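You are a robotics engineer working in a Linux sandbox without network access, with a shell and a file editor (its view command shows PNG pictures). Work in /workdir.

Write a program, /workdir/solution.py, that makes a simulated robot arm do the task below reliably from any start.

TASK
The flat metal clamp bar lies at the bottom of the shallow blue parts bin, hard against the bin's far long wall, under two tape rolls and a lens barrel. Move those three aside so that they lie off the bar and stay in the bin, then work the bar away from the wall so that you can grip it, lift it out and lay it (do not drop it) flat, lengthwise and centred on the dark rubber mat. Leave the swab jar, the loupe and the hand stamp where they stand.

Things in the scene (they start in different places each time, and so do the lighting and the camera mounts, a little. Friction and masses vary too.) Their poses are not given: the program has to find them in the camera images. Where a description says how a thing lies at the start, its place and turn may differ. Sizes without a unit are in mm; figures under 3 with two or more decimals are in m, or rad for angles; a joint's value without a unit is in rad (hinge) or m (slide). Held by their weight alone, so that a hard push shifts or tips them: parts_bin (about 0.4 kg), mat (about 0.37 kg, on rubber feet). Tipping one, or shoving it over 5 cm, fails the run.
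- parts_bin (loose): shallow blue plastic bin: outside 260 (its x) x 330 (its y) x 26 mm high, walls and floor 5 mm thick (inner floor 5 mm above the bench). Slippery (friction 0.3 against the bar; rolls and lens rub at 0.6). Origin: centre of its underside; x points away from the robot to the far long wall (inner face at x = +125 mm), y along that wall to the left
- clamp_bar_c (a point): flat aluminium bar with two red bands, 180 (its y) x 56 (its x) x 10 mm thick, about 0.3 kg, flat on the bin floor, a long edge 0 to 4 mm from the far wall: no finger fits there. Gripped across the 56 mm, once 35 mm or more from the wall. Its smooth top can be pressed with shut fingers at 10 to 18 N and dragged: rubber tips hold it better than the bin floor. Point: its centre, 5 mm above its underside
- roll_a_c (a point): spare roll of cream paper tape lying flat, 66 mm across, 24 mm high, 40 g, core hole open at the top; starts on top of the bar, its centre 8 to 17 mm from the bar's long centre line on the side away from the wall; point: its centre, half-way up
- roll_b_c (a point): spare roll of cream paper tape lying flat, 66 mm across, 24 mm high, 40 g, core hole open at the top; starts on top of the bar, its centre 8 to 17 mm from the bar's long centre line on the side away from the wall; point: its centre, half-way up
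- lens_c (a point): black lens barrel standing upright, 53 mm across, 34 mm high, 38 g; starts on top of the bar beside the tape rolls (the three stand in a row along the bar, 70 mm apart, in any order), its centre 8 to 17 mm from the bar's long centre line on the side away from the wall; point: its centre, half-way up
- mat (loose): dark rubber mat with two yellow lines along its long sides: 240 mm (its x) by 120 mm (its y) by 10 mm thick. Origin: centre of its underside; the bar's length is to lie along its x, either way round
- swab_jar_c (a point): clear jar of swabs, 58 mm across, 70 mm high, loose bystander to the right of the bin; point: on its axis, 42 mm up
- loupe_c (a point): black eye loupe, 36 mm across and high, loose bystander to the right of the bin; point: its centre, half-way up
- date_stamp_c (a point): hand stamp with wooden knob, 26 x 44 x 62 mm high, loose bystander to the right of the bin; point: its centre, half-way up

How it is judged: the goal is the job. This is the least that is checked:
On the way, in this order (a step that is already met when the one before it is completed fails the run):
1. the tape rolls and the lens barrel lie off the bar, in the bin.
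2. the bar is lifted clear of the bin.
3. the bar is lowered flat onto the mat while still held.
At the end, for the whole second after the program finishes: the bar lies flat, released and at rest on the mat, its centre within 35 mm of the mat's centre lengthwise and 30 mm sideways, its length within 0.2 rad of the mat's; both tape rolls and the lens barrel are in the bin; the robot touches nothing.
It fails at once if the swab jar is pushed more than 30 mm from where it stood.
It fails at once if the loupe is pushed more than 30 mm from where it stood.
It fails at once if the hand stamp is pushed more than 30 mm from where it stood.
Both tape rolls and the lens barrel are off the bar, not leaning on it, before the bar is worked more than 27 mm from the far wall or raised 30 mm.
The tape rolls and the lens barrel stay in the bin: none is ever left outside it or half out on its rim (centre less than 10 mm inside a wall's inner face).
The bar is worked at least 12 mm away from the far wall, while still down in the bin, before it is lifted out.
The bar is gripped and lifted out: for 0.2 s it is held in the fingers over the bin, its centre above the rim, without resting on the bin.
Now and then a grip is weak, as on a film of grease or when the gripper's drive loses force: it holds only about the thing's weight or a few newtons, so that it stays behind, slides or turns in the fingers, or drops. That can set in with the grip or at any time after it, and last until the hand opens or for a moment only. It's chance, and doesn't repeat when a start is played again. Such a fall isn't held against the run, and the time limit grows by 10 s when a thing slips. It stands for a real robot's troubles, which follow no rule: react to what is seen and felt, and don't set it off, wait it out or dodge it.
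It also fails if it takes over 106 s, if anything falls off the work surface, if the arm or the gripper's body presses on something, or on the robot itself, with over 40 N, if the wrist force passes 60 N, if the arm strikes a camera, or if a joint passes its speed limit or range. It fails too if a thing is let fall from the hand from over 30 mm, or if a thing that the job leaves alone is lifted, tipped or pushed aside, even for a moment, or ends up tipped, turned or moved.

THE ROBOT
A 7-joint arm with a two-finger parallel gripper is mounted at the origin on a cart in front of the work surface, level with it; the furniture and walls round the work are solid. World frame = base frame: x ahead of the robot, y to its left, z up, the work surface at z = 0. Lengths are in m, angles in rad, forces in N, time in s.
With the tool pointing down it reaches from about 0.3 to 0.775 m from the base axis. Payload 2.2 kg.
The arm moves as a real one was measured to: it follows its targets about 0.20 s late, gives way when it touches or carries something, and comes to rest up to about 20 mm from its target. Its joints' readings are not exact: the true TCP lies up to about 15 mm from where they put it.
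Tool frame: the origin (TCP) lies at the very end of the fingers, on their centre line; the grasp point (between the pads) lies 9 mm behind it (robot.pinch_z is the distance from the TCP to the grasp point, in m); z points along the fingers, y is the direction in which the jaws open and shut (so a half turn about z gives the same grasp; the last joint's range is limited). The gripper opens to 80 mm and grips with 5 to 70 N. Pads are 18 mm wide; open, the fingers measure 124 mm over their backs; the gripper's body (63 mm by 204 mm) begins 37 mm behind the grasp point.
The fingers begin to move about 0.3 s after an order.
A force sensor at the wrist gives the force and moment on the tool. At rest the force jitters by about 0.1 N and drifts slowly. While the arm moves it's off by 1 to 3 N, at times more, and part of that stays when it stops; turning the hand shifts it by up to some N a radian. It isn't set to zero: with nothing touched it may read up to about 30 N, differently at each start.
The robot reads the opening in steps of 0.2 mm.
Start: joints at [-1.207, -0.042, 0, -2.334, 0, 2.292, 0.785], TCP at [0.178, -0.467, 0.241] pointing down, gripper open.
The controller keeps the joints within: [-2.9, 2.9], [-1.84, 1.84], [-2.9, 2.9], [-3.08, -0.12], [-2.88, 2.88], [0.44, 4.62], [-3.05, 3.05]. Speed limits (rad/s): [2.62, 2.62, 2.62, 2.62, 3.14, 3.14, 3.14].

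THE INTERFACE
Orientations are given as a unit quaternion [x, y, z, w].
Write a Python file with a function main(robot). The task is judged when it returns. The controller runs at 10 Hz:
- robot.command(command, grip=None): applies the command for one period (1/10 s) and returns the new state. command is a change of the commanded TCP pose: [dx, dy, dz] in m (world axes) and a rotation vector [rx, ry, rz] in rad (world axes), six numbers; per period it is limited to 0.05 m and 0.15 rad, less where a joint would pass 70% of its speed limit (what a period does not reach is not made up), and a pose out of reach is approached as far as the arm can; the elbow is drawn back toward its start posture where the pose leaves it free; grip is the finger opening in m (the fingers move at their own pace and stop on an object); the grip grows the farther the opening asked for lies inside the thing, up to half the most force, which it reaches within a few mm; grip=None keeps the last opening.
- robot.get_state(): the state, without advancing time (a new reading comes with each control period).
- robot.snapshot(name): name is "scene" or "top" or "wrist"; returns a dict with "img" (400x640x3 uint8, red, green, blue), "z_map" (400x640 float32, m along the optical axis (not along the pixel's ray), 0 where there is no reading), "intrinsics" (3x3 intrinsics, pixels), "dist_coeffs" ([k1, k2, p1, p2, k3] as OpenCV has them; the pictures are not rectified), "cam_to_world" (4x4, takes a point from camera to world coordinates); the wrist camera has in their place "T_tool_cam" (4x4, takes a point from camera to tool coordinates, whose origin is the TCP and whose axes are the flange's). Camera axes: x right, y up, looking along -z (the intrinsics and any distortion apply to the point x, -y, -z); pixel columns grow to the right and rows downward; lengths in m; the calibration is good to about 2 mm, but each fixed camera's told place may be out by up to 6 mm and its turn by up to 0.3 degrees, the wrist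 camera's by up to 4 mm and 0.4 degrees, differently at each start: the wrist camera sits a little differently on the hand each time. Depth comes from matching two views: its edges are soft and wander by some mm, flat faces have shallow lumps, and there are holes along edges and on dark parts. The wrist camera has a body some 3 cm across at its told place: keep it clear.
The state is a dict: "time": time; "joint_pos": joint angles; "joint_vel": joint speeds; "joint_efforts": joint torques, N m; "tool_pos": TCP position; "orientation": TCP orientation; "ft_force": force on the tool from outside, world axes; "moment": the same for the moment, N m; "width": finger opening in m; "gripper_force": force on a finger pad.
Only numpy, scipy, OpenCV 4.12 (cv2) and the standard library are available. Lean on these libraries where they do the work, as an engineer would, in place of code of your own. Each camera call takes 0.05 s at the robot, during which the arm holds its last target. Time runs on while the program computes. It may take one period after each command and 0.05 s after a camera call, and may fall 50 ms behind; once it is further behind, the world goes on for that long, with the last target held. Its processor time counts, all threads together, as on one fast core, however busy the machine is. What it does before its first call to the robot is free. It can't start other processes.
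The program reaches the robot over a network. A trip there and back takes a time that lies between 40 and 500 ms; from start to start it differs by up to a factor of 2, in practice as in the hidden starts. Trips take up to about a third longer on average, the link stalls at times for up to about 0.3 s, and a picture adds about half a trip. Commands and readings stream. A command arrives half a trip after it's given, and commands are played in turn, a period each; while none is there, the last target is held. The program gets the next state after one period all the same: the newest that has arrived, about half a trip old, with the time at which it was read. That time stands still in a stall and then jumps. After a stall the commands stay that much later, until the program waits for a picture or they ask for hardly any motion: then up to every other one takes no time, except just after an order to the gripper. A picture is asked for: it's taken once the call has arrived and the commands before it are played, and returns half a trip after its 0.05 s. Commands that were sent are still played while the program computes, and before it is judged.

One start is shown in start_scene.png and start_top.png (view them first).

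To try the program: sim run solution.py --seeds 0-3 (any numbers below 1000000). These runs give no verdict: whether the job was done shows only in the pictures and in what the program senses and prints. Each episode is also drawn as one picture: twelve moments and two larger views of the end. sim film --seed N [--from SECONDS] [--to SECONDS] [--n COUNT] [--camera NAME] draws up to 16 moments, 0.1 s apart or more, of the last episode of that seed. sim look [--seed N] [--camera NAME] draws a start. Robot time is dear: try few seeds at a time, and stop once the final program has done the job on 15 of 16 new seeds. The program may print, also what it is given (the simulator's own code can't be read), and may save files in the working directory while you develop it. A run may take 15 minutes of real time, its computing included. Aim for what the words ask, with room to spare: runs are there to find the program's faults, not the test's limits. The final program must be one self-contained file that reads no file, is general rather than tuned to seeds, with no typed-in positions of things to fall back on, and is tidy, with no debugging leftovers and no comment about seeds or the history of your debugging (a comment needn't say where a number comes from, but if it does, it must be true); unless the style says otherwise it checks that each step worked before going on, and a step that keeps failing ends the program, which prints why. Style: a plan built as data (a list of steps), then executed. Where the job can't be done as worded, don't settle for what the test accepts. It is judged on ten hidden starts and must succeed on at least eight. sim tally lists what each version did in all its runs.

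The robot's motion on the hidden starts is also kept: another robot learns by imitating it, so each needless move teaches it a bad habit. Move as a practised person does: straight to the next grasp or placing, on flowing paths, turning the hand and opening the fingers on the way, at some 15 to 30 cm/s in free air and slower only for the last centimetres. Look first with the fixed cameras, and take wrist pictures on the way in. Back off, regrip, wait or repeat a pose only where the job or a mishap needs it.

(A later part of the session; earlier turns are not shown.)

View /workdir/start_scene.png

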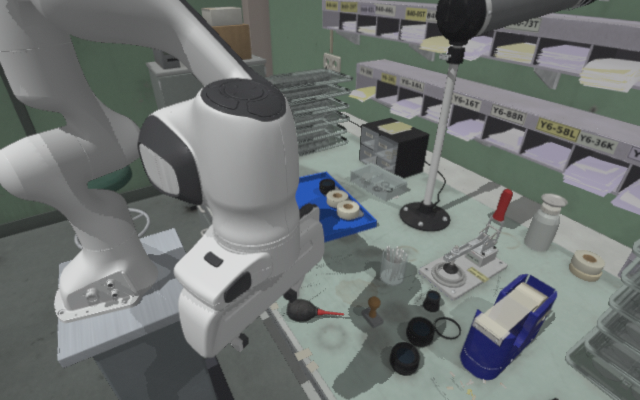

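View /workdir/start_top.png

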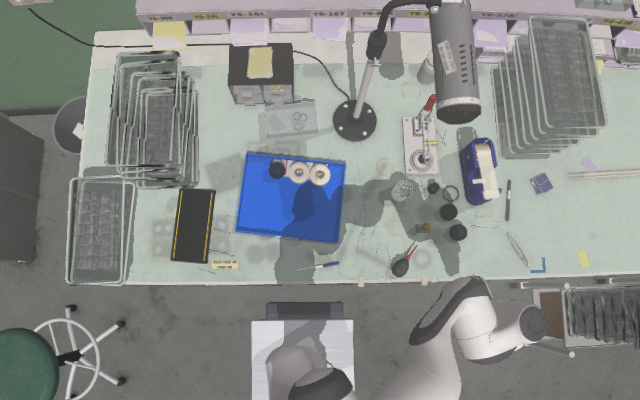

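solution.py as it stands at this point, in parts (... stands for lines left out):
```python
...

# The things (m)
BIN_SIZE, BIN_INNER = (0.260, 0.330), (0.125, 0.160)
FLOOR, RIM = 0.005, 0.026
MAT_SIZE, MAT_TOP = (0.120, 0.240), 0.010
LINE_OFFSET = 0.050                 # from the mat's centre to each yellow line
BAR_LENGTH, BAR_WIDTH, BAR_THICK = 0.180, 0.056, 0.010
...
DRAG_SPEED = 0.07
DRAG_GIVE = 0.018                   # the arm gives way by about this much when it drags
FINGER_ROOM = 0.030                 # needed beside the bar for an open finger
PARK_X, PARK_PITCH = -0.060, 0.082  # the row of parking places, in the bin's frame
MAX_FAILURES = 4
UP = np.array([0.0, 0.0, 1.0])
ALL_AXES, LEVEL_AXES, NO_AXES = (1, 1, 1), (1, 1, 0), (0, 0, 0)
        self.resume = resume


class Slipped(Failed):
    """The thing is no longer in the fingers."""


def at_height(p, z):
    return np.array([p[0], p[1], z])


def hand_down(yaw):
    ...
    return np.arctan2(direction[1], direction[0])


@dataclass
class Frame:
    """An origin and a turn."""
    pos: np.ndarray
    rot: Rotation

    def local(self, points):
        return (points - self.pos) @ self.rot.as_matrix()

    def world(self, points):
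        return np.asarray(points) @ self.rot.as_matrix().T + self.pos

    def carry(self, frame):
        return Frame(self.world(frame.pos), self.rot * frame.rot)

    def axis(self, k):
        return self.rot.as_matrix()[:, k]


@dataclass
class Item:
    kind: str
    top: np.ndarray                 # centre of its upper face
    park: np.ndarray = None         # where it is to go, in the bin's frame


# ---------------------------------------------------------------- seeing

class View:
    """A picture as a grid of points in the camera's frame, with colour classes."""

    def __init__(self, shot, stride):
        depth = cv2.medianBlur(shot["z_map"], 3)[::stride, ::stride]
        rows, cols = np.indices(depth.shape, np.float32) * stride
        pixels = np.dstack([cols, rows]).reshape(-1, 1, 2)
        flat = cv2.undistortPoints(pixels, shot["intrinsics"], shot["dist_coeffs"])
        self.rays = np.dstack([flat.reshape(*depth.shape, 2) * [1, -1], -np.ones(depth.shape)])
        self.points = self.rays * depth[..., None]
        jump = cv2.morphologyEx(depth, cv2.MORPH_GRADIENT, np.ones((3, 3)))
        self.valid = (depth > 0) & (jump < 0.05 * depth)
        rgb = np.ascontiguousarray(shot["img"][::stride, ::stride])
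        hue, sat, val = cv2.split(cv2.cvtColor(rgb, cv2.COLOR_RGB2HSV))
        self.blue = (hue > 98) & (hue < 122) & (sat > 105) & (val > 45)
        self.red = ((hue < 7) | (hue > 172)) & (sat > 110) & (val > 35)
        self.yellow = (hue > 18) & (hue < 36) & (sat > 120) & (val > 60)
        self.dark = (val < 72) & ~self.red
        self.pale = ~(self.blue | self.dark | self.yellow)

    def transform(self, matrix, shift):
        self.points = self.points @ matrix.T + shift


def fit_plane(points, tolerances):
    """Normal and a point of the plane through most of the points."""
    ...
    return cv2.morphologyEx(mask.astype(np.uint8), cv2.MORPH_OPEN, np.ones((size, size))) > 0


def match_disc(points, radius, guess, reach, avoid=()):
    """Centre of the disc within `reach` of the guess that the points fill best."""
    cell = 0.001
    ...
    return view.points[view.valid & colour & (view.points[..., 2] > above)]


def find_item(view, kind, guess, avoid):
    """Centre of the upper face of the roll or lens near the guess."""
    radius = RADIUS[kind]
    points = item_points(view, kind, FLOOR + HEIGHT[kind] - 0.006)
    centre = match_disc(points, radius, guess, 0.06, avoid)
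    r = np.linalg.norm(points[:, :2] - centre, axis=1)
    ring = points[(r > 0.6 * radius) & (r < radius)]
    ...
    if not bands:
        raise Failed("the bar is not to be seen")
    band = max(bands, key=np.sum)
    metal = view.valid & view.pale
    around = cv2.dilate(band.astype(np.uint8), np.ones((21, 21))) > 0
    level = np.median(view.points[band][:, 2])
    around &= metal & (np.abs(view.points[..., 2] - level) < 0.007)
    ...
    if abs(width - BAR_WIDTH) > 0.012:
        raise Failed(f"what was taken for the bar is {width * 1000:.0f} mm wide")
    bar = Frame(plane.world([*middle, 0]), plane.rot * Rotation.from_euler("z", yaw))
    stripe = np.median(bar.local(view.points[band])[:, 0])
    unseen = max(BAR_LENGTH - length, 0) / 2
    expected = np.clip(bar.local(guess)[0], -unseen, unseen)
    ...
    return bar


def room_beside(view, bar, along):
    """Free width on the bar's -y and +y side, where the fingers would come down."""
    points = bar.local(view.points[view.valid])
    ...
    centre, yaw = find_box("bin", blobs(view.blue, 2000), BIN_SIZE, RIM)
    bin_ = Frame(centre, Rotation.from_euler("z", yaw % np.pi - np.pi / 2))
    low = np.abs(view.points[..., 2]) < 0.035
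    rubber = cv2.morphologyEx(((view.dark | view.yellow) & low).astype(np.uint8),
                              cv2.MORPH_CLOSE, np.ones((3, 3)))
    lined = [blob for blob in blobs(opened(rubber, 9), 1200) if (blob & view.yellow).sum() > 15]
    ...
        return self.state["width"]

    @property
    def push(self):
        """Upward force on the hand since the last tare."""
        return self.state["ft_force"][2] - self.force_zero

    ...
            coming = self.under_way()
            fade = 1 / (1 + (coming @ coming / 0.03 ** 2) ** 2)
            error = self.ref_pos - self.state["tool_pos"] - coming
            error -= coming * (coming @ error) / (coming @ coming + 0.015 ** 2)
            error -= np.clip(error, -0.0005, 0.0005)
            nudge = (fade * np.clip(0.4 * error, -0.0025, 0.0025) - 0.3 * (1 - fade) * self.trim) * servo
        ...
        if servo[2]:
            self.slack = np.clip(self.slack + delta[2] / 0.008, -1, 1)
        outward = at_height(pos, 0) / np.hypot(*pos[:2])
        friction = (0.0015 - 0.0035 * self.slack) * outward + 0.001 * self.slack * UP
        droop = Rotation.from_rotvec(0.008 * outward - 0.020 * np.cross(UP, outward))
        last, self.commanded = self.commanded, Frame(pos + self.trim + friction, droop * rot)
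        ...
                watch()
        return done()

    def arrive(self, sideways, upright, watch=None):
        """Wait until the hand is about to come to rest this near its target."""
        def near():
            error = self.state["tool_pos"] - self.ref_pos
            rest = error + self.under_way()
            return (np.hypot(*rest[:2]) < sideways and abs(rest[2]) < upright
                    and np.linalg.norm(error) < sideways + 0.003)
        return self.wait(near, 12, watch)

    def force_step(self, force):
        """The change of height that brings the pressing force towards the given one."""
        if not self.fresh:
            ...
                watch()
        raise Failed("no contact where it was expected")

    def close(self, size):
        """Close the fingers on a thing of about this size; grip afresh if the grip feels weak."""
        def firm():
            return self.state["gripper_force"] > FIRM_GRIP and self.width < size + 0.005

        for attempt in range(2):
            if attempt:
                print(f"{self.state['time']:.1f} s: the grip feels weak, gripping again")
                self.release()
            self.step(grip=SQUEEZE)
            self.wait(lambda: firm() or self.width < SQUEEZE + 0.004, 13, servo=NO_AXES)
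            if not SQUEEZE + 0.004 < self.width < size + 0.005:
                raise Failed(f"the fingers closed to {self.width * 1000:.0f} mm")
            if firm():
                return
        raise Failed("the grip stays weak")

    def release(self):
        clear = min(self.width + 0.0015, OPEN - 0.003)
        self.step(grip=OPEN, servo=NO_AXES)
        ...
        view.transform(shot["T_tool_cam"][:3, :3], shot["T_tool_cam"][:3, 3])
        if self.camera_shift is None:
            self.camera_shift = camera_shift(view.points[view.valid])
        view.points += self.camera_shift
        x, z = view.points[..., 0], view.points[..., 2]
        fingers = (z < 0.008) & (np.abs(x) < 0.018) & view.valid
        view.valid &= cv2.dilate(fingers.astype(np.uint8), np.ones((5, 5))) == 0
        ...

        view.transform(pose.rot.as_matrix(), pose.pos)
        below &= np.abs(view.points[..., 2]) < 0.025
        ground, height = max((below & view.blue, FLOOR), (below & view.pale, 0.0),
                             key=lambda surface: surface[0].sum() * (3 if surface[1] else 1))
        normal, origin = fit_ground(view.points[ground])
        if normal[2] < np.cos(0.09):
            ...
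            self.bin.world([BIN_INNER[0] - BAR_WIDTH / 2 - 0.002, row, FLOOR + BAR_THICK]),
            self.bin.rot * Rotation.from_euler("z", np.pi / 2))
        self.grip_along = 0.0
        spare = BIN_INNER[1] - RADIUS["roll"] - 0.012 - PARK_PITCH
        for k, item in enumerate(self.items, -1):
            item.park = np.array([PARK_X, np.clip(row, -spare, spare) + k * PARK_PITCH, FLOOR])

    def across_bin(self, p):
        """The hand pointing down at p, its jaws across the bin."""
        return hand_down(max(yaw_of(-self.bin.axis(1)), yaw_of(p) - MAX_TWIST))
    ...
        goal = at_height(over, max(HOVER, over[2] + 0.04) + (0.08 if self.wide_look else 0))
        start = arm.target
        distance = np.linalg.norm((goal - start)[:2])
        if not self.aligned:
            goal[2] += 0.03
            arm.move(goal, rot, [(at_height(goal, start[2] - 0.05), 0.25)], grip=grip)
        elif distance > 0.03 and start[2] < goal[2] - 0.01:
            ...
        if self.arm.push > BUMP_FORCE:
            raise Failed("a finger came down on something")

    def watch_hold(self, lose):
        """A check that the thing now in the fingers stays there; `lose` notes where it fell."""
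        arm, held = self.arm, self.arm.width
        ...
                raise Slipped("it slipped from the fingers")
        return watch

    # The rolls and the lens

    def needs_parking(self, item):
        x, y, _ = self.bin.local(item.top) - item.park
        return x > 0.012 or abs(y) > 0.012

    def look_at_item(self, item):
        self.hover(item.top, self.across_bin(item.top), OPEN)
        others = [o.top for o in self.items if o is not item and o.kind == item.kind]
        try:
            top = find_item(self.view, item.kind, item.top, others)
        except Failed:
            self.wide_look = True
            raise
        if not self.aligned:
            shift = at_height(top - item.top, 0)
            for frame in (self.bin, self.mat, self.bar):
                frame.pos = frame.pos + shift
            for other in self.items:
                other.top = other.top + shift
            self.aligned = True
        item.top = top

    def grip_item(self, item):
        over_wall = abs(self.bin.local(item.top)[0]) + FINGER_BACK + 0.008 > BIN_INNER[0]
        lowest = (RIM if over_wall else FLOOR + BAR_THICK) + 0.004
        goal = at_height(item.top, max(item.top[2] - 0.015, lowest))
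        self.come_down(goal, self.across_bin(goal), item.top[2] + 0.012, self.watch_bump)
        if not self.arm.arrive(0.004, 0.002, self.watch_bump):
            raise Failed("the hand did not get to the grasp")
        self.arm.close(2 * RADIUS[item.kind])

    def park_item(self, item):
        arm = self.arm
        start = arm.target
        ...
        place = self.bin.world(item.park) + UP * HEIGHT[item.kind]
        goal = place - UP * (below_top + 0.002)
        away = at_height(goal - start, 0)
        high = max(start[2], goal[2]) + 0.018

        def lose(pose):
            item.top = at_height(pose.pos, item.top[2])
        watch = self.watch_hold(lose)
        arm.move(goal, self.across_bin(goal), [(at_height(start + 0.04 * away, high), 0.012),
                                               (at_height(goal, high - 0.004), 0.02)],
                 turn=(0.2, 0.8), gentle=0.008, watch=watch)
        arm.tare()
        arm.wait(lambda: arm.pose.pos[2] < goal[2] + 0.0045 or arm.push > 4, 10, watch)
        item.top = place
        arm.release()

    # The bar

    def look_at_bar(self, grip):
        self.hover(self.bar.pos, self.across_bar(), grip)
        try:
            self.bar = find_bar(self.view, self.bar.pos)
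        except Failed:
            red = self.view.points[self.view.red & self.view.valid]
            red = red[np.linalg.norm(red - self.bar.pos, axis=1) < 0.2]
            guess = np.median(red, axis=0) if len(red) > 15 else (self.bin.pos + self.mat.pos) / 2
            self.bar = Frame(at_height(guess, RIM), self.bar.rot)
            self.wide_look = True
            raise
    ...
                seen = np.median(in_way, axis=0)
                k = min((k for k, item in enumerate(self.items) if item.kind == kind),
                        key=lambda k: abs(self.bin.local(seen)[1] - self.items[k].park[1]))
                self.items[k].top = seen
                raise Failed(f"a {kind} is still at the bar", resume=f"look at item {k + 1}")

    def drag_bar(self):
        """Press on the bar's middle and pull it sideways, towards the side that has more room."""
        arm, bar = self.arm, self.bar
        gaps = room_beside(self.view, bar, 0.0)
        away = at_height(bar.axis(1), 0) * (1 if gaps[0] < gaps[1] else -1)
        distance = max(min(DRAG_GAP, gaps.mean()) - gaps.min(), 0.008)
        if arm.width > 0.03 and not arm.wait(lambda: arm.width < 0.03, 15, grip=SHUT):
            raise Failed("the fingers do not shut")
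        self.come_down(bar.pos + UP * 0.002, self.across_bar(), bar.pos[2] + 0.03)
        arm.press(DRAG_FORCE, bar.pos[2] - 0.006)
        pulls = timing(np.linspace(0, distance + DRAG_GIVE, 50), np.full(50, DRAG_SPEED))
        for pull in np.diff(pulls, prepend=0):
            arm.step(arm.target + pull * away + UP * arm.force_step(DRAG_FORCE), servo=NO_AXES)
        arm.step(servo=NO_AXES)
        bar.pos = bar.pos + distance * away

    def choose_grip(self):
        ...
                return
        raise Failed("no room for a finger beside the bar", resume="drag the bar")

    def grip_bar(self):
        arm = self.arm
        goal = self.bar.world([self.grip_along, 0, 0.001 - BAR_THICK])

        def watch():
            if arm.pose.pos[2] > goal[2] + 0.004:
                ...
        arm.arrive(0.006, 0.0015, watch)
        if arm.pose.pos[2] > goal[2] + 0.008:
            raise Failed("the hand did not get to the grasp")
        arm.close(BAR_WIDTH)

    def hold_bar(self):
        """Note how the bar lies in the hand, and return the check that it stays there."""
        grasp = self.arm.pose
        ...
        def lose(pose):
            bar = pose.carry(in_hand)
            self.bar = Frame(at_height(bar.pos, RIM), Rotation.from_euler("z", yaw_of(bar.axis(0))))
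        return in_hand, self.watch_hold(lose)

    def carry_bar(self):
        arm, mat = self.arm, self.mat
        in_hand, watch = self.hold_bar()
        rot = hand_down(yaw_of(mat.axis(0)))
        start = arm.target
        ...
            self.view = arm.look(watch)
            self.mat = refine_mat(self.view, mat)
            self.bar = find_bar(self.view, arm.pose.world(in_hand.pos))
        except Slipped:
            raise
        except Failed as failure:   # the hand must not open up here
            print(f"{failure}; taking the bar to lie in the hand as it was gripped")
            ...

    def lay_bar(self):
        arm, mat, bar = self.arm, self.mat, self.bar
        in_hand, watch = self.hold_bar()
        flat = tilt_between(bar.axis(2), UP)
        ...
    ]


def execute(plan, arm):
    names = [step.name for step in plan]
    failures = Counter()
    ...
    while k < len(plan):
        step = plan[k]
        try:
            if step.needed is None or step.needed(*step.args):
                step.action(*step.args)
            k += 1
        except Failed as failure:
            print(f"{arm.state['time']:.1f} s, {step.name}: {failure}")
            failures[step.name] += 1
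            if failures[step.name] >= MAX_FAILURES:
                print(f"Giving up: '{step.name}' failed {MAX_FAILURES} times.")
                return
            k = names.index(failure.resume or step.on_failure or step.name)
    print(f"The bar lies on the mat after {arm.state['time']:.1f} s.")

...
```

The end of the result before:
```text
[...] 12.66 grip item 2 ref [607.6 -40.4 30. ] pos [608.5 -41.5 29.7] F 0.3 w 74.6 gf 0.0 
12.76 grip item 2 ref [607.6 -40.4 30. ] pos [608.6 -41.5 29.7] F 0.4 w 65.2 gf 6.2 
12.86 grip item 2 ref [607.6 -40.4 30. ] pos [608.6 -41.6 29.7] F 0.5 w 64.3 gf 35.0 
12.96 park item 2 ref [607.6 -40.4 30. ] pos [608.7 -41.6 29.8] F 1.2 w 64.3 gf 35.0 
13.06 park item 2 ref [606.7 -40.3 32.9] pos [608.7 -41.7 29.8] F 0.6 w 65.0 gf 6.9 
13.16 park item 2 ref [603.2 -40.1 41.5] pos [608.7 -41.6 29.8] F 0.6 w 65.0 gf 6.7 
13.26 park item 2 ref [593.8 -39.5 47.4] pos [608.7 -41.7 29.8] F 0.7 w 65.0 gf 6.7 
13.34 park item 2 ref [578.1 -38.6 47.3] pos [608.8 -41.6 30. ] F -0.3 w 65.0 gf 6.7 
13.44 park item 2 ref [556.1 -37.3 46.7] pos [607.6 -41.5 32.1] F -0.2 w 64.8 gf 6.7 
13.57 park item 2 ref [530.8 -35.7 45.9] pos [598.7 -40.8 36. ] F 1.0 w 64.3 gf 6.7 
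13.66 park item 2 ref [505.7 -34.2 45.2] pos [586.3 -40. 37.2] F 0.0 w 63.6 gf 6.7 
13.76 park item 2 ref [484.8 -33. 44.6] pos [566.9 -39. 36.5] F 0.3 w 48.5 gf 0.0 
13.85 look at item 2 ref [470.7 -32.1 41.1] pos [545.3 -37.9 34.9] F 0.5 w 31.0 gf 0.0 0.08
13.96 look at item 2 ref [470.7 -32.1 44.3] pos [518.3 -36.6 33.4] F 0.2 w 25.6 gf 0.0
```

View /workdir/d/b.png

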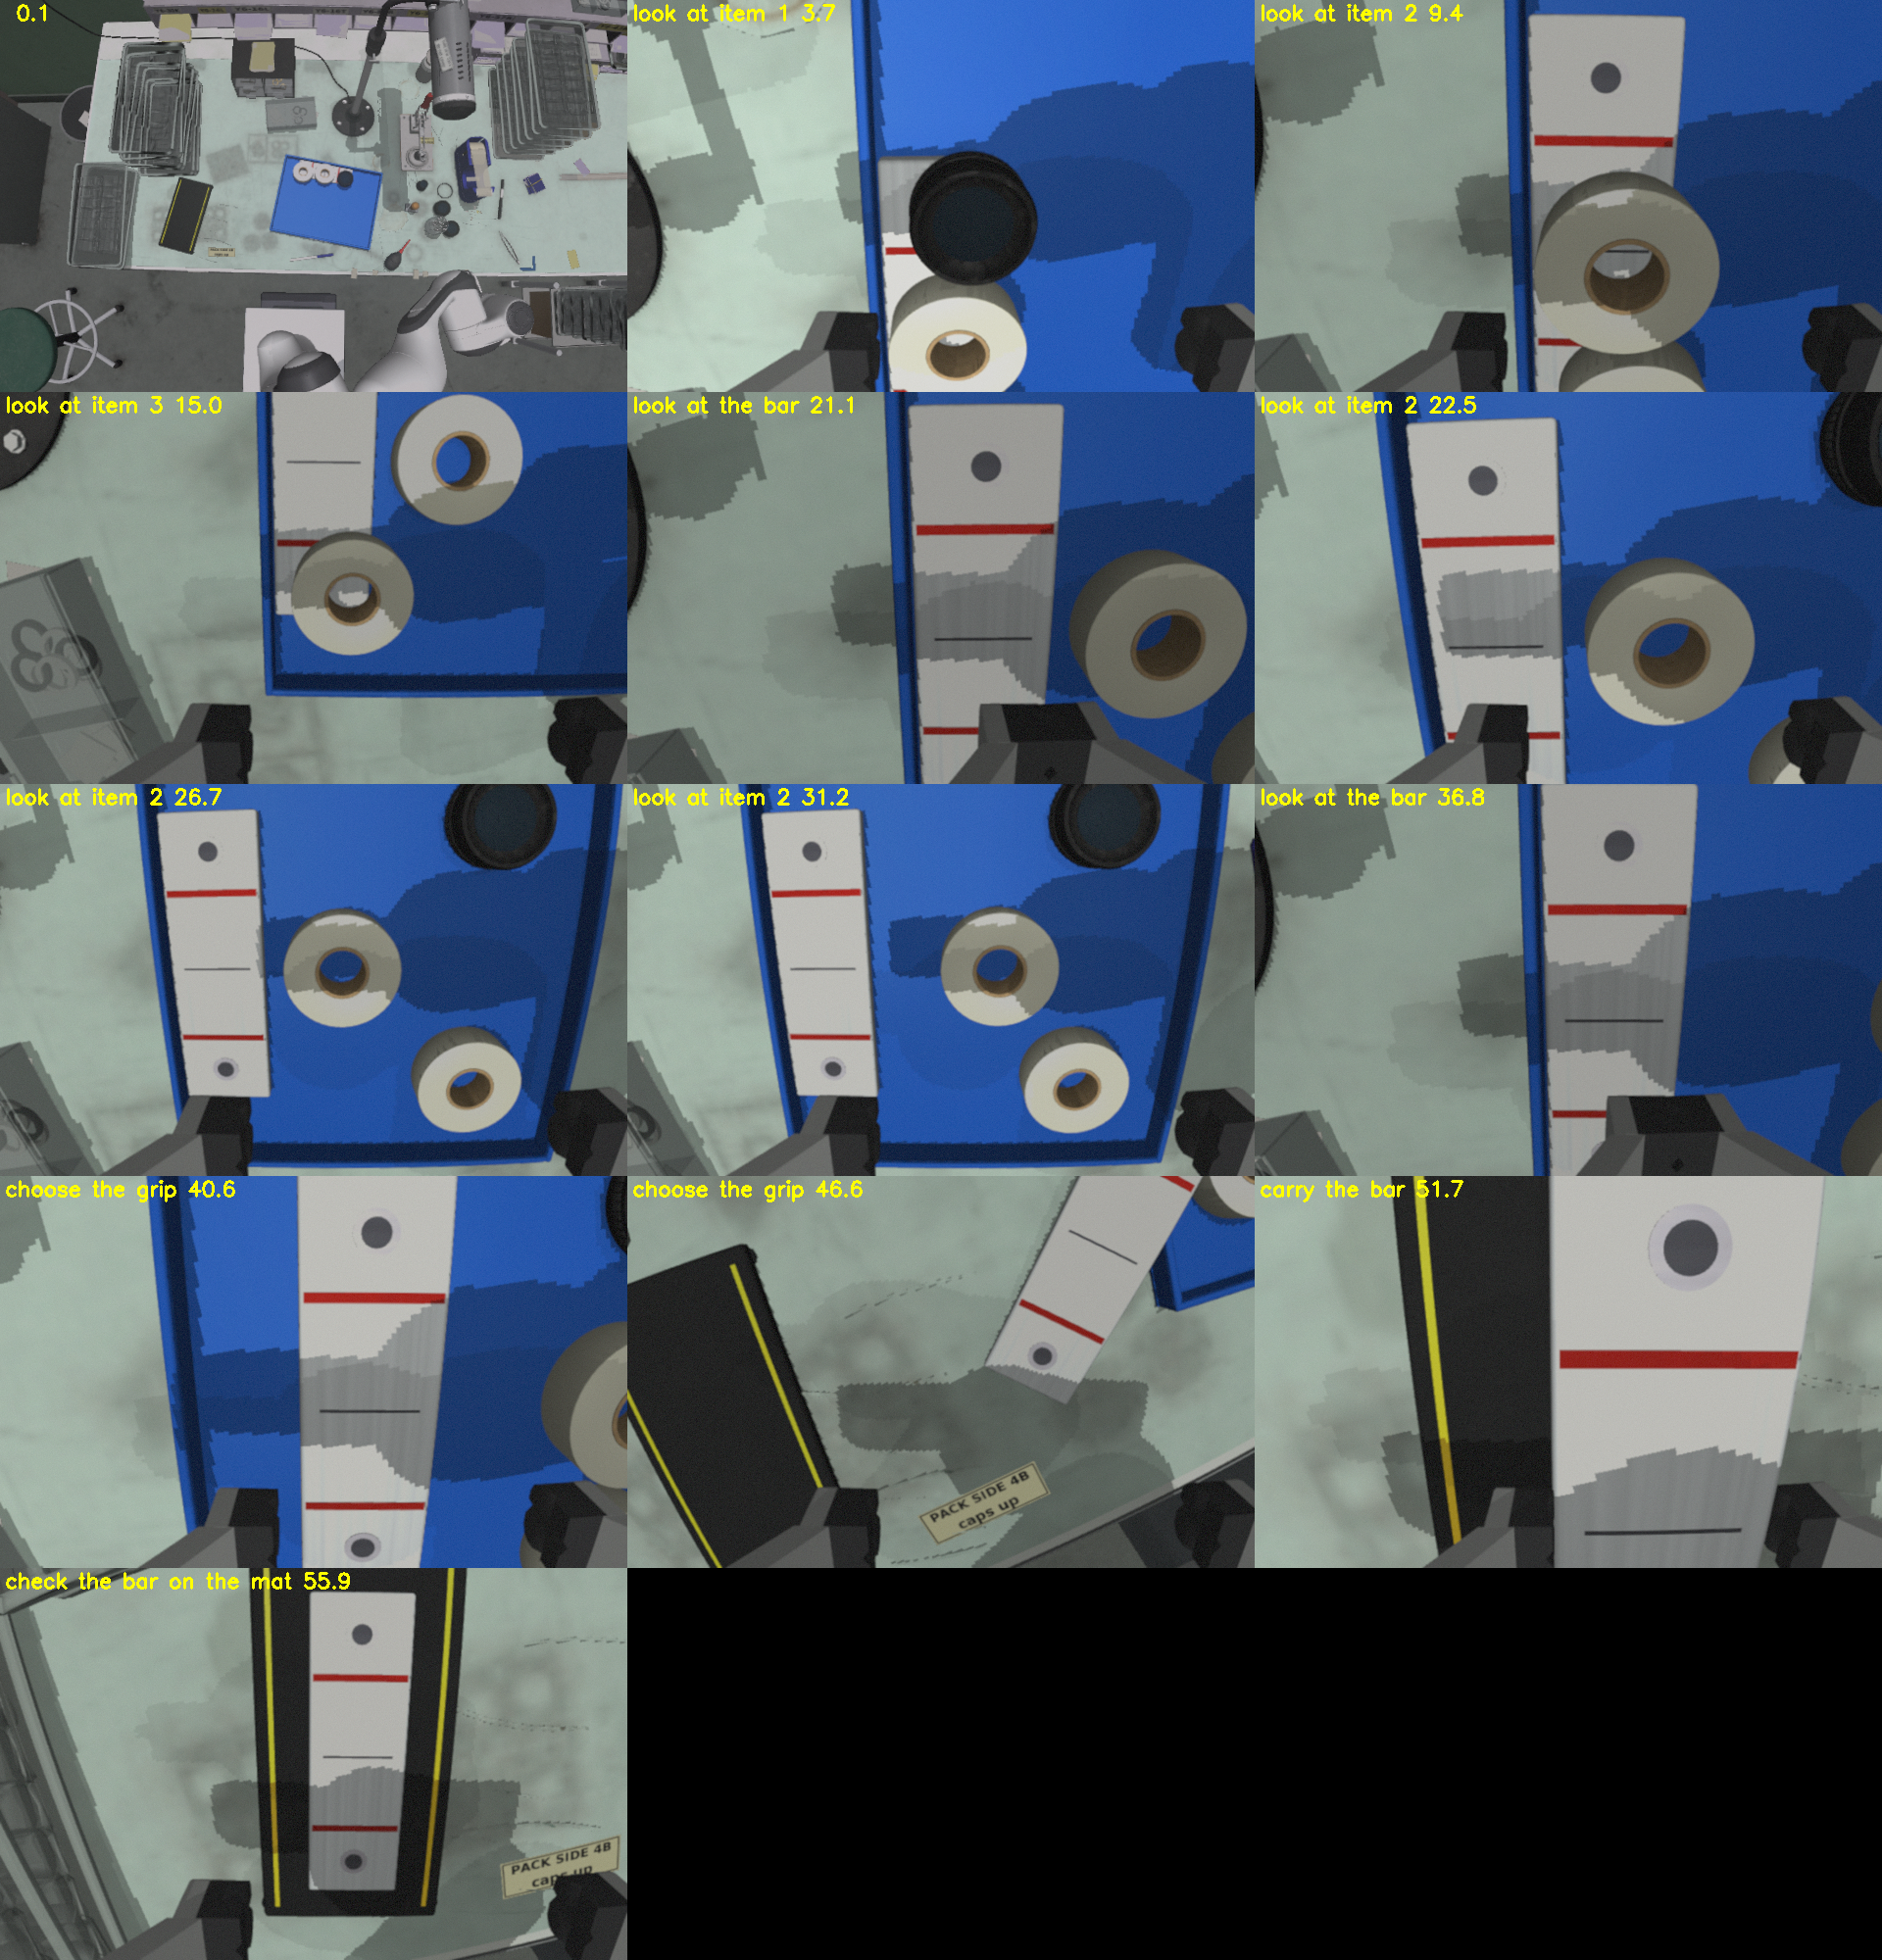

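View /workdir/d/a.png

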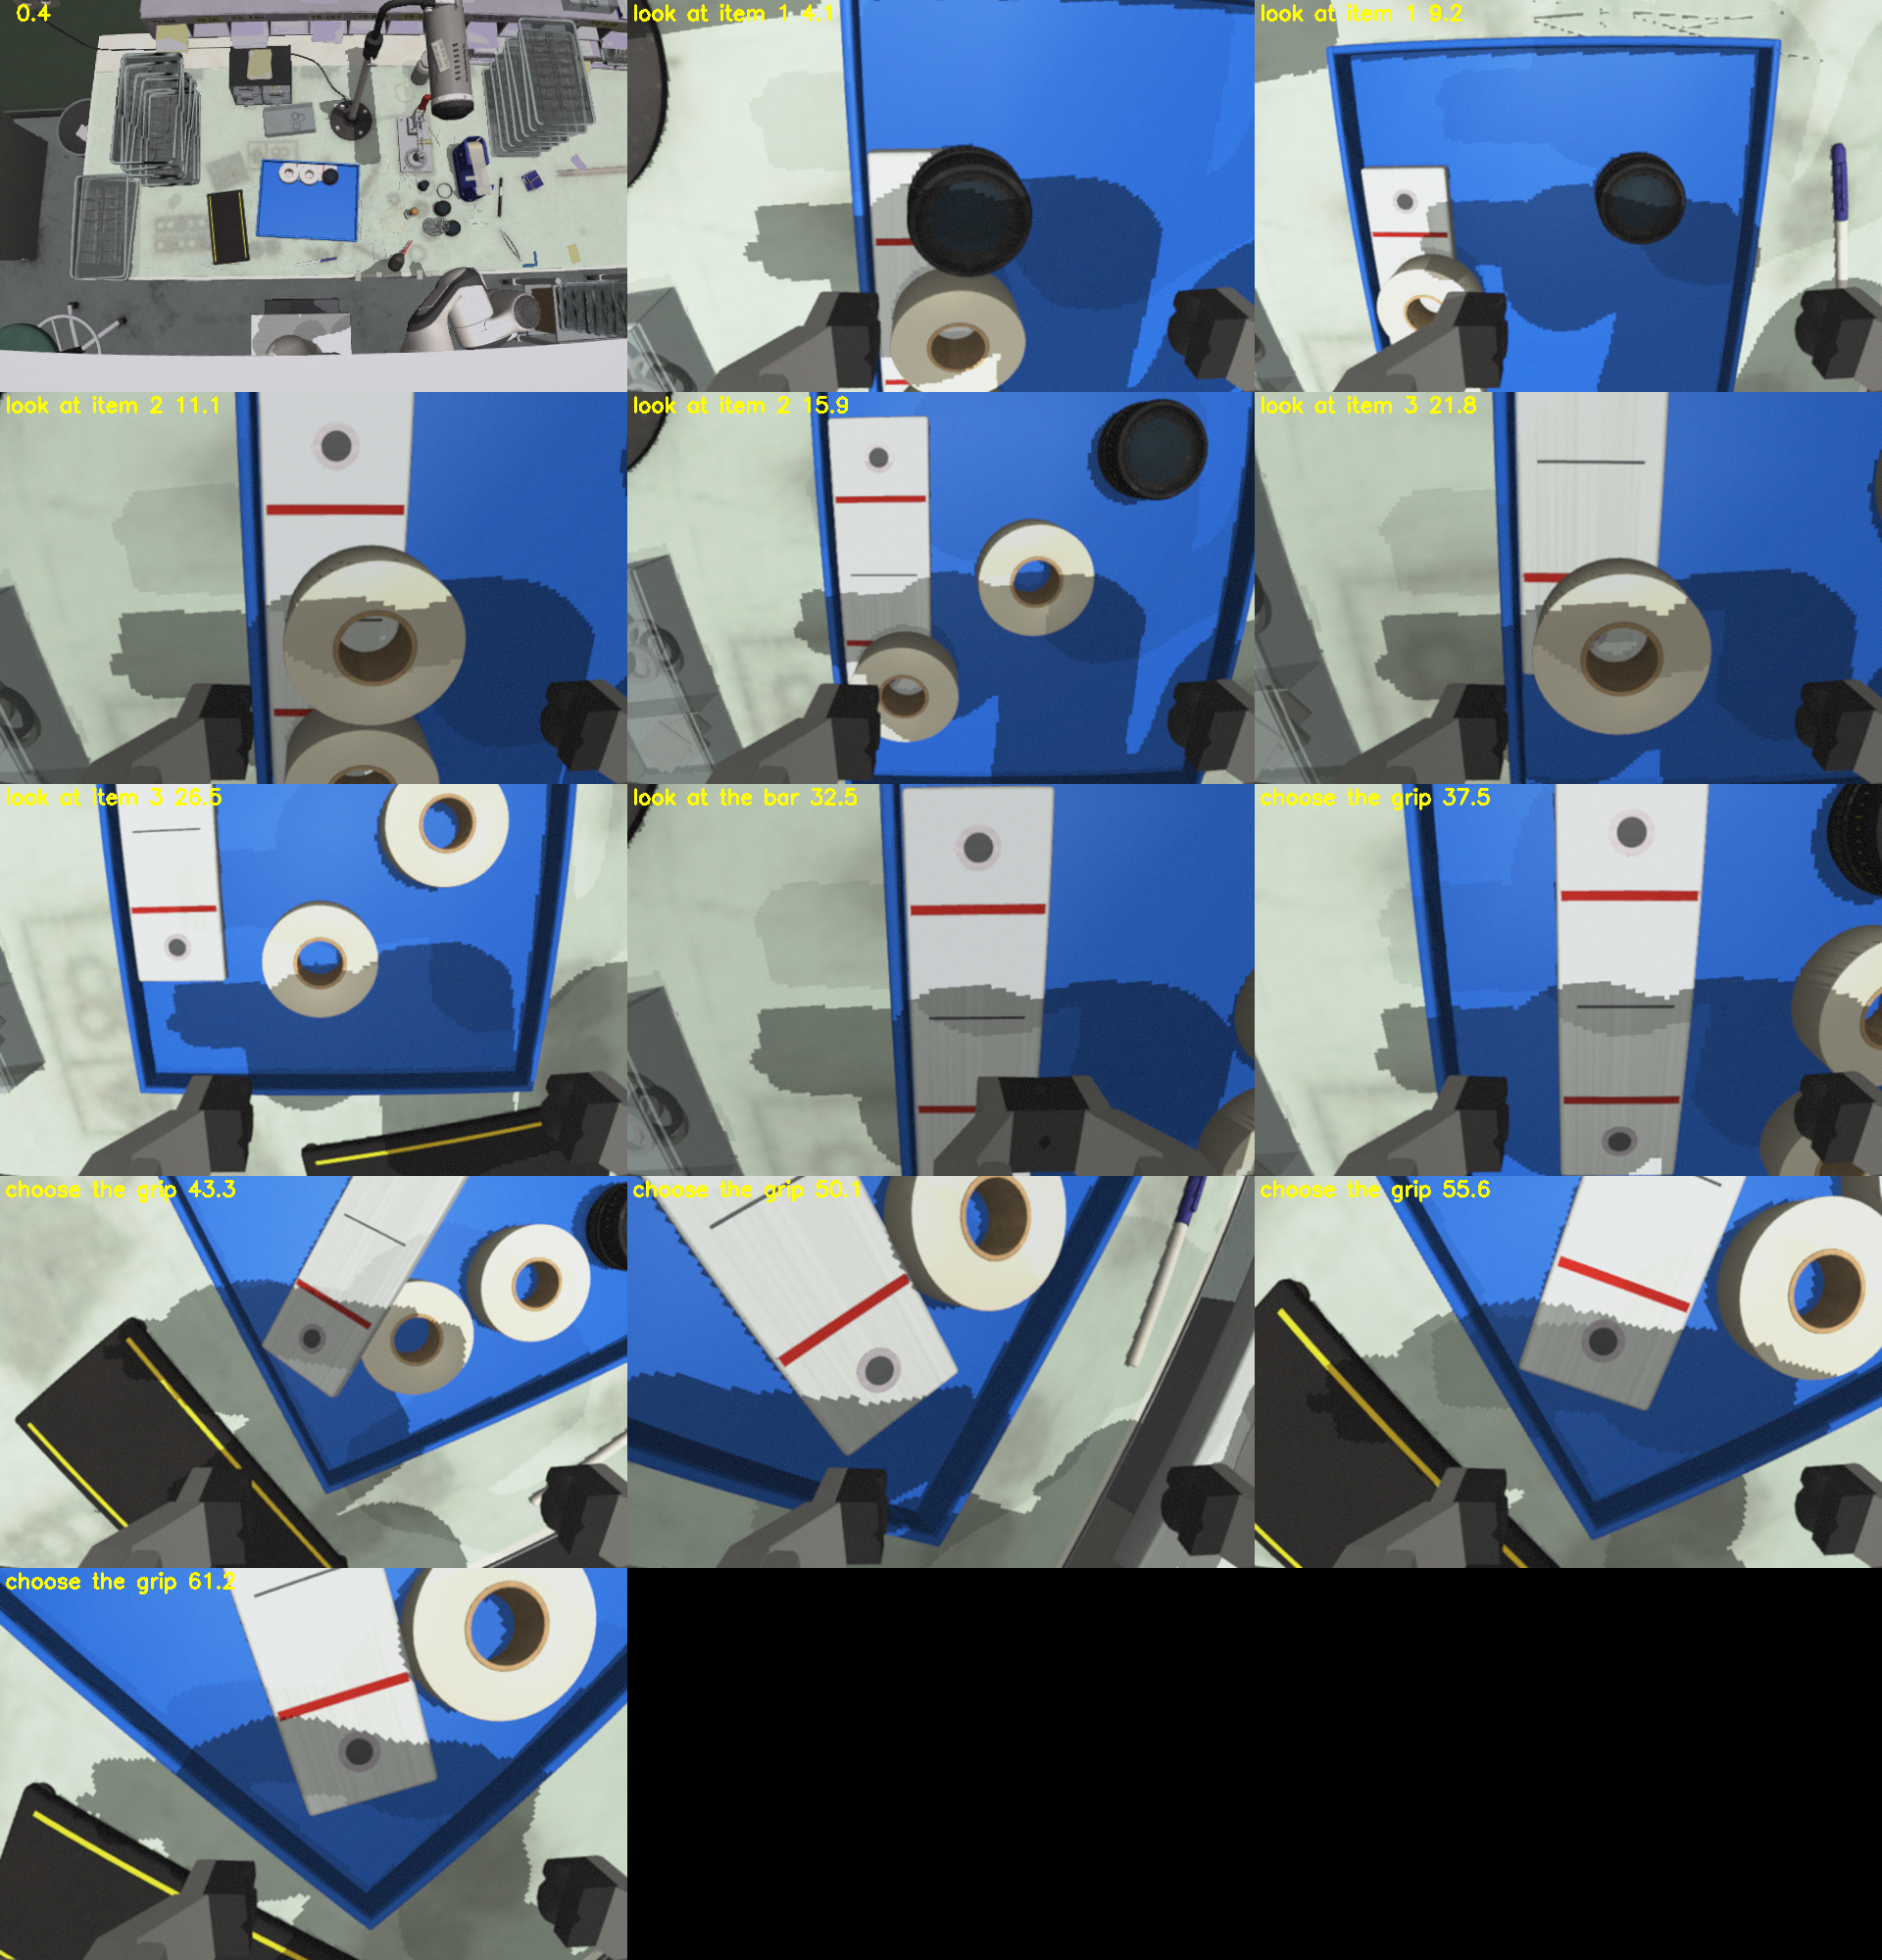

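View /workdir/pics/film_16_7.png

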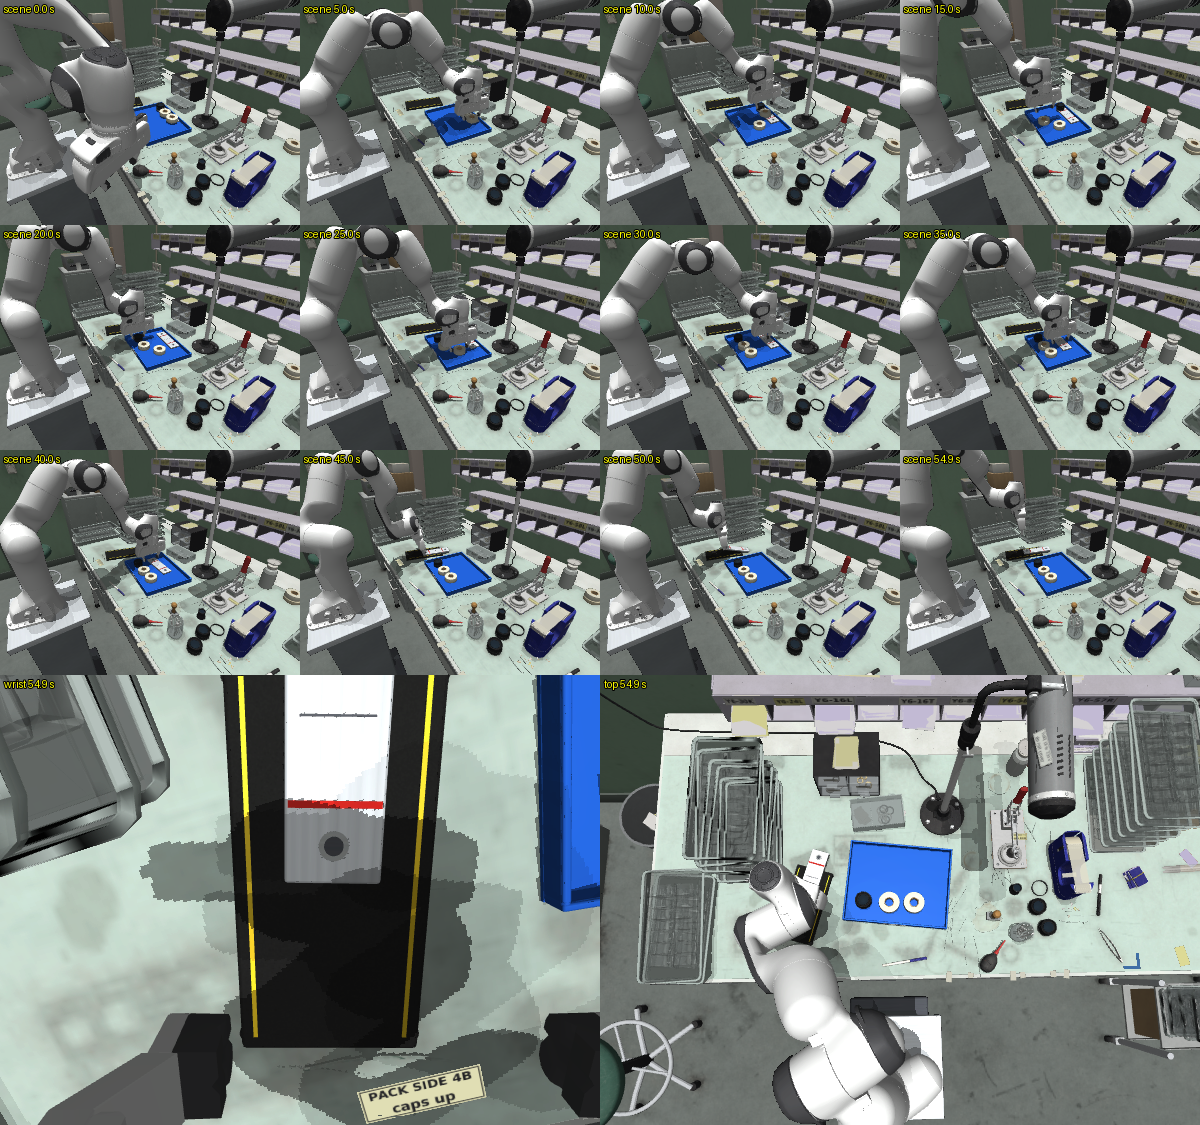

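```bash
cd /workdir; python - <<'E'
exec(open('ed.py').read())
rep("FLOOR, RIM = 0.005, 0.026","FLOOR, RIM = 0.005, 0.026\nBENCH = 0.0016                      # height at which the bench's covering shows in pictures")
rep("(below & view.pale, 0.0),\n                             key=lambda surface: surface[0].sum() * (3 if surface[1] else 1))",
    "(below & view.pale, BENCH),\n                             key=lambda surface: surface[0].sum() * (3 if surface[1] == FLOOR else 1))")
rep("        self.points = self.rays * depth[..., None]\n","        self.points = self.rays * depth[..., None]\n        self.eye = np.zeros(3)\n")
rep("        self.points = self.points @ matrix.T + shift\n","        self.points = self.points @ matrix.T + shift\n        self.eye = matrix @ self.eye + shift\n")
rep("        view.points += self.camera_shift\n","        view.transform(np.eye(3), self.camera_shift)\n")
rep("    metal = view.valid & view.pale\n","    metal = view.valid & closed(view.pale, 5)\n")
rep("def match_disc(","def closed(mask, size):\n    return cv2.morphologyEx(mask.astype(np.uint8), cv2.MORPH_CLOSE, np.ones((size, size))) > 0\n\n\ndef match_disc(")
between("    rubber = cv2.morph","    lined =","    rubber = closed((view.dark | view.yellow) & low, 3)\n")
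between("    stripe = np.median(bar","def room_beside",'''
    # The centre lies to one side of the band or the other. Against a side speak the face seen
    # beyond where the bar would end, and the ground seen through where it would be.
    points, eye = bar.local(view.points), bar.local(view.eye)
    beneath = points[view.valid & (points[..., 2] < -0.006)]
    through = eye + (beneath - eye) * eye[2] / (eye[2] - beneath[:, 2:])
    through = through[np.abs(through[:, 1]) < BAR_WIDTH / 2 - 0.006, 0]

    def doubt(centre):
        return ((np.abs(points[face][:, 0] - centre) > BAR_LENGTH / 2 + 0.006).sum()
                + (np.abs(through - centre) < BAR_LENGTH / 2 - 0.006).sum()
                + 500 * abs(bar.local(guess)[0] - centre))
    stripe = np.median(points[band][:, 0])
    bar.pos = bar.world([min(stripe - BAND_OFFSET, stripe + BAND_OFFSET, key=doubt), 0, 0])
    return bar


''')
rep("def find_item(view, kind, guess, avoid):","def find_item(view, kind, guess, reach, avoid):")
rep("radius, guess, 0.06, avoid)","radius, guess, reach, avoid)")
rep("coming @ coming + 0.015 ** 2","coming @ coming + 0.004 ** 2")
rep("(0.0015 - 0.0035 * self.slack)","(0.001 - 0.0035 * self.slack)")
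between("    def arrive(","    def force_step",'''    def arrive(self, sideways, upright, watch=None):
        """Wait until the hand is this near its target and about to come to rest there."""
        def near():
            error = self.state["tool_pos"] - self.ref_pos
            return all(np.hypot(*e[:2]) < sideways and abs(e[2]) < upright + extra
                       for e, extra in ((error, 0.001), (error + self.under_way(), 0)))
        return self.wait(near, 15, watch)

''')
between("    def close(self","    def release",'''    def close(self, size):
        """Close the fingers firmly on a thing of about this size."""
        self.step(grip=SQUEEZE)
        self.wait(lambda: self.firm and self.width < size + 0.005 or self.width < SQUEEZE + 0.004,
                  13, servo=NO_AXES)
        if not SQUEEZE + 0.004 < self.width < size + 0.005:
            raise Failed(f"the fingers closed to {self.width * 1000:.0f} mm")
        if not self.firm:
            self.release()
            raise Weak("the grip feels weak")

''')
rep('''    @property
    def push(self):''','''    @property
    def firm(self):
        return self.state["gripper_force"] > FIRM_GRIP

    @property
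    def push(self):''')
rep('''class Slipped(Failed):
    """The thing is no longer in the fingers."""
''','''class Slipped(Failed):
    """The thing is no longer in the fingers."""


class Weak(Failed):
    """The grip felt weak and was let go, with the thing still between the fingers."""
''')
between("    def watch_hold","    # The rolls and the lens",'''    def watch_hold(self, lose, lifting):
        """A check that the thing now in the fingers stays there; `lose` notes where it fell.

        If the grip weakens as the thing is being lifted, it is put back to be gripped afresh.
        """
        arm, held = self.arm, self.arm.width
        start, rot = arm.target, arm.level * arm.ref_rot

        def holding():
            if arm.width < held - 0.008:
                lose(arm.pose)
                self.wide_look = True
                raise Slipped("it slipped from the fingers")

        def holding_firmly():
            holding()
            if not arm.firm and np.hypot(*(arm.target - start)[:2]) < 0.02:
                arm.move(start, rot, gentle=0.005, watch=holding)
                arm.arrive(0.006, 0.002, holding)
                arm.release()
                raise Weak("the grip went weak")
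        return holding_firmly if lifting else holding

''')
between("    def needs_parking","        if not self.aligned:\n            shift",'''    def look_at_item(self, item):
        reach = 0.1 if self.wide_look and self.aligned else 0.05
        self.hover(item.top, self.across_bin(item.top), OPEN)
        others = [o.top for o in self.items if o is not item and o.kind == item.kind]
        try:
            top = find_item(self.view, item.kind, item.top, reach, others)
        except Failed:
            self.wide_look = True
            raise
''')
rep("        item.top = top\n","""        item.top = top
        x, y, _ = self.bin.local(top) - item.park
        item.parked = x < 0.008 and abs(y) < 0.008
""")
rep("    park: np.ndarray = None         # where it is to go, in the bin's frame\n","    park: np.ndarray = None         # where it is to go, in the bin's frame\n    parked: bool = False\n")
rep("def grip_item(self, item):","def reach_item(self, item):")
rep("        self.arm.close(2 * RADIUS[item.kind])\n","")
rep("(RIM if over_wall else FLOOR + BAR_THICK) + 0.004","RIM + 0.004 if over_wall else FLOOR + BAR_THICK + 0.003")
rep("    def park_item","    def grip_item(self, item):\n        self.arm.close(2 * RADIUS[item.kind])\n\n    def park_item")
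rep("watch = self.watch_hold(lose)","watch = self.watch_hold(lose, lifting=True)")
rep("max(start[2], goal[2]) + 0.018","max(start[2], goal[2]) + 0.020")
rep("        item.top = place\n        arm.release()","        item.top, item.parked = place, True\n        arm.release()")
rep("                self.items[k].top = seen\n","                self.items[k].top, self.items[k].parked = seen, False\n")
between("        spare = BIN_INNER","    def across_bin",'''        for item, y in zip(self.items, PARK_Y):
            item.park = np.array([PARK_X, y, FLOOR])

''')
between("PARK_X, PARK_PITCH","MAX_FAILURES","""# The parking places in the bin's frame: near the robot, and clear of the bar's way to the mat
PARK_X, PARK_Y = -0.060, (-0.112, -0.036, 0.040)
""")
rep("MAX_FAILURES = 4","MAX_FAILURES = 5")
between("    def look_at_bar","        except Failed:\n            red",'''    def look_at_bar(self, grip):
        try:
            for _ in range(2):      # a bar seen at the picture's edge gets a look from right above
                guess = self.bar.pos
                self.hover(guess, self.across_bar(), grip)
                self.bar = find_bar(self.view, guess)
                if np.hypot(*(self.bar.pos - guess)[:2]) < 0.04:
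                    return
''')
between("    def drag_bar","        if arm.width > 0.03",'''    def drag_travel(self):
        """To where the bar has room in the bin; failing that, sideways to its freer side."""
        bar = self.bar
        here = self.bin.local(bar.pos)[:2]
        if (np.abs(here) < BIN_INNER).all():
            turn = (self.bin.rot.inv() * bar.rot).as_matrix()[:2, :2]
            free = np.subtract(BIN_INNER, 0.008) - np.abs(turn) @ [BAR_LENGTH / 2, BAR_WIDTH / 2]
            free = np.minimum(free, np.subtract(BIN_INNER, DRAG_GAP + BAR_WIDTH / 2))
            there = np.array([free[0], np.clip(here[1], -free[1], free[1])])
            if np.linalg.norm(there - here) > 0.008:
                return self.bin.rot.apply([*(there - here), 0])
        gaps = room_beside(self.view, bar, 0.0)
        distance = np.clip(min(DRAG_GAP, gaps.mean()) - gaps.min(), 0.008, DRAG_GAP)
        return at_height(bar.axis(1), 0) * distance * (1 if gaps[0] < gaps[1] else -1)

    def drag_bar(self):
        """Press on the bar's middle with shut fingers and pull it along at a steady force."""
        arm, bar = self.arm, self.bar
        travel = self.drag_travel()
        distance = np.linalg.norm(travel)
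''')
rep("pull * away +","travel * pull / distance +")
rep("bar.pos + distance * away","bar.pos + travel")
rep("def grip_bar(self):","def reach_bar(self):")
rep("0.001 - BAR_THICK])","0.0005 - BAR_THICK])")
rep("        arm.close(BAR_WIDTH)\n","\n    def grip_bar(self):\n        self.arm.close(BAR_WIDTH)\n")
rep("def hold_bar(self):","def hold_bar(self, lifting):")
rep("return in_hand, self.watch_hold(lose)","return in_hand, self.watch_hold(lose, lifting)")
rep("        arm, mat = self.arm, self.mat\n        in_hand, watch = self.hold_bar()","        arm, mat = self.arm, self.mat\n        in_hand, watch = self.hold_bar(lifting=True)")
rep("in_hand, watch = self.hold_bar()","in_hand, watch = self.hold_bar(lifting=False)")
rep("        except Slipped:\n","        except (Slipped, Weak):\n")
between("@dataclass\nclass Step","def execute",'''@dataclass
class Step:
    name: str
    action: Callable
    args: tuple = ()
    on_failure: str = None          # the step to go back to; by default this one again
    on_weak: str = None             # the step to go back to when the grip felt weak
    skip: Callable = None           # given the same arguments, whether there is nothing to do


def build_plan(job):
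    plan = []
    for k, item in enumerate(job.items, 1):
        look, grip = f"look at item {k}", f"grip item {k}"
        plan += [Step(name, action, (item,), look, grip, skip=lambda item: item.parked)
                 for name, action in ((look, job.look_at_item), (f"reach item {k}", job.reach_item),
                                      (grip, job.grip_item), (f"park item {k}", job.park_item))]
    choose, grip = "choose the grip", "grip the bar"
    return plan + [
        Step("look at the bar", job.look_at_bar, (SHUT,)),
        Step("check that the bar is clear", job.check_bar_clear),
        Step("drag the bar", job.drag_bar, on_failure=choose),
        Step(choose, job.choose_grip),
        Step("reach the bar", job.reach_bar, on_failure=choose),
        Step(grip, job.grip_bar, on_failure=choose, on_weak=grip),
        Step("carry the bar", job.carry_bar, on_failure=choose, on_weak=grip),
        Step("lay the bar", job.lay_bar, on_failure=choose),
        Step("check the bar on the mat", job.check_laid, on_failure=choose),
    ]


''')
rep("if step.needed is None or step.needed(*step.args):","if not (step.skip and step.skip(*step.args)):")
rep("            k = names.index(failure.resume or step.on_failure or step.name)","            usual = step.on_weak if isinstance(failure, Weak) else step.on_failure\n            k = names.index(failure.resume or usual or step.name)")
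save()
E
cat > off2.py <<'E'
import numpy as np,pickle,sys
from solution import *
np.set_printoptions(precision=1,suppress=True,linewidth=200)
class Fake:
    def snapshot(s,n):return s.w
    def get_state(s):return s.s
for f in sys.argv[1:]:
    L,S=pickle.load(open(f,'rb'));b,m,it=survey(S[0][2]);r=Fake();r.s=S[1][3];a=Arm(r);a.wait=lambda *x,**k:0;print(f)
    for n,c,w,s in S[1:]:
        r.w,r.s=w,s;a.state=s;v=a.look()
        if 'item' in n:continue
        try:
            o=[find_bar(v,a.pose.world([d,0,0])) for d in (0,-.08,.08)];print(n,'%.1f'%s['time'],[a.pose.local(B.pos)[0].round(3) for B in o],b.local(o[0].pos)*1e3)
        except Failed as e:print(n,e)
E
python off2.py d/run_220244539.pkl d/run_220620670.pkl d/run_220476750.pkl
```

```text
d/run_220244539.pkl
look at the bar 32.5 [np.float64(-0.005), np.float64(-0.005), np.float64(-0.005)] [106.7  -2.3  14.9]
choose the grip 37.5 [np.float64(0.0), np.float64(0.0), np.float64(0.0)] [61.6 -2.2 15. ]
choose the grip 43.3 [np.float64(0.068), np.float64(0.068), np.float64(0.068)] [17.9 72.9 27.6]
choose the grip 50.1 [np.float64(0.078), np.float64(0.078), np.float64(0.078)] [ 2.9 75.6 15. ]
choose the grip 55.6 [np.float64(0.089), np.float64(0.089), np.float64(0.089)] [-0.3 72.9 14.9]
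choose the grip 61.2 [np.float64(0.082), np.float64(0.082), np.float64(0.082)] [-2.5 78.2 14.9]
d/run_220620670.pkl
look at the bar 22.0 [np.float64(-0.008), np.float64(-0.008), np.float64(-0.008)] [101.5  25.7  14.8]
look at the bar 28.8 [np.float64(-0.001), np.float64(-0.001), np.float64(-0.001)] [101.7  25.5  14.8]
choose the grip 33.5 [np.float64(-0.003), np.float64(-0.003), np.float64(-0.003)] [53.9 27.9 15. ]
choose the grip 38.3 [np.float64(0.1), np.float64(0.1), np.float64(0.1)] [52.8 43.6 14.9]
carry the bar 43.3 [np.float64(0.087), np.float64(0.087), np.float64(0.087)] [ -6.7 265.8  35.2]
choose the grip 46.2 [np.float64(0.083), np.float64(0.083), np.float64(0.083)] [ -8.6 265.1  20. ]
carry the bar 49.6 [np.float64(0.085), np.float64(0.085), np.float64(0.085)] [ -3.7 276.4  34. ]
check the bar on the mat 53.5 [np.float64(0.088), np.float64(0.088), np.float64(0.088)] [  2.7 278.8  20.1]
d/run_220476750.pkl
look at the bar 21.1 [np.float64(-0.006), np.float64(-0.006), np.float64(-0.006)] [103.3  23.5  14.7]
look at the bar 36.8 [np.float64(-0.002), np.float64(-0.002), np.float64(-0.002)] [103.8  23.5  15. ]
choose the grip 40.6 [np.float64(0.0), np.float64(0.0), np.float64(0.0)] [59.9 23.5 15. ]
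choose the grip 46.6 [np.float64(0.063), np.float64(0.063), np.float64(0.063)] [-73.  204.6  27.6]
carry the bar 51.7 [np.float64(-0.003), np.float64(-0.003), np.float64(0.087)] [-130.6  440.5   55. ]
check the bar on the mat 55.9 [np.float64(-0.004), np.float64(-0.004), np.float64(-0.004)] [-127.3  455.5   20. ]
```

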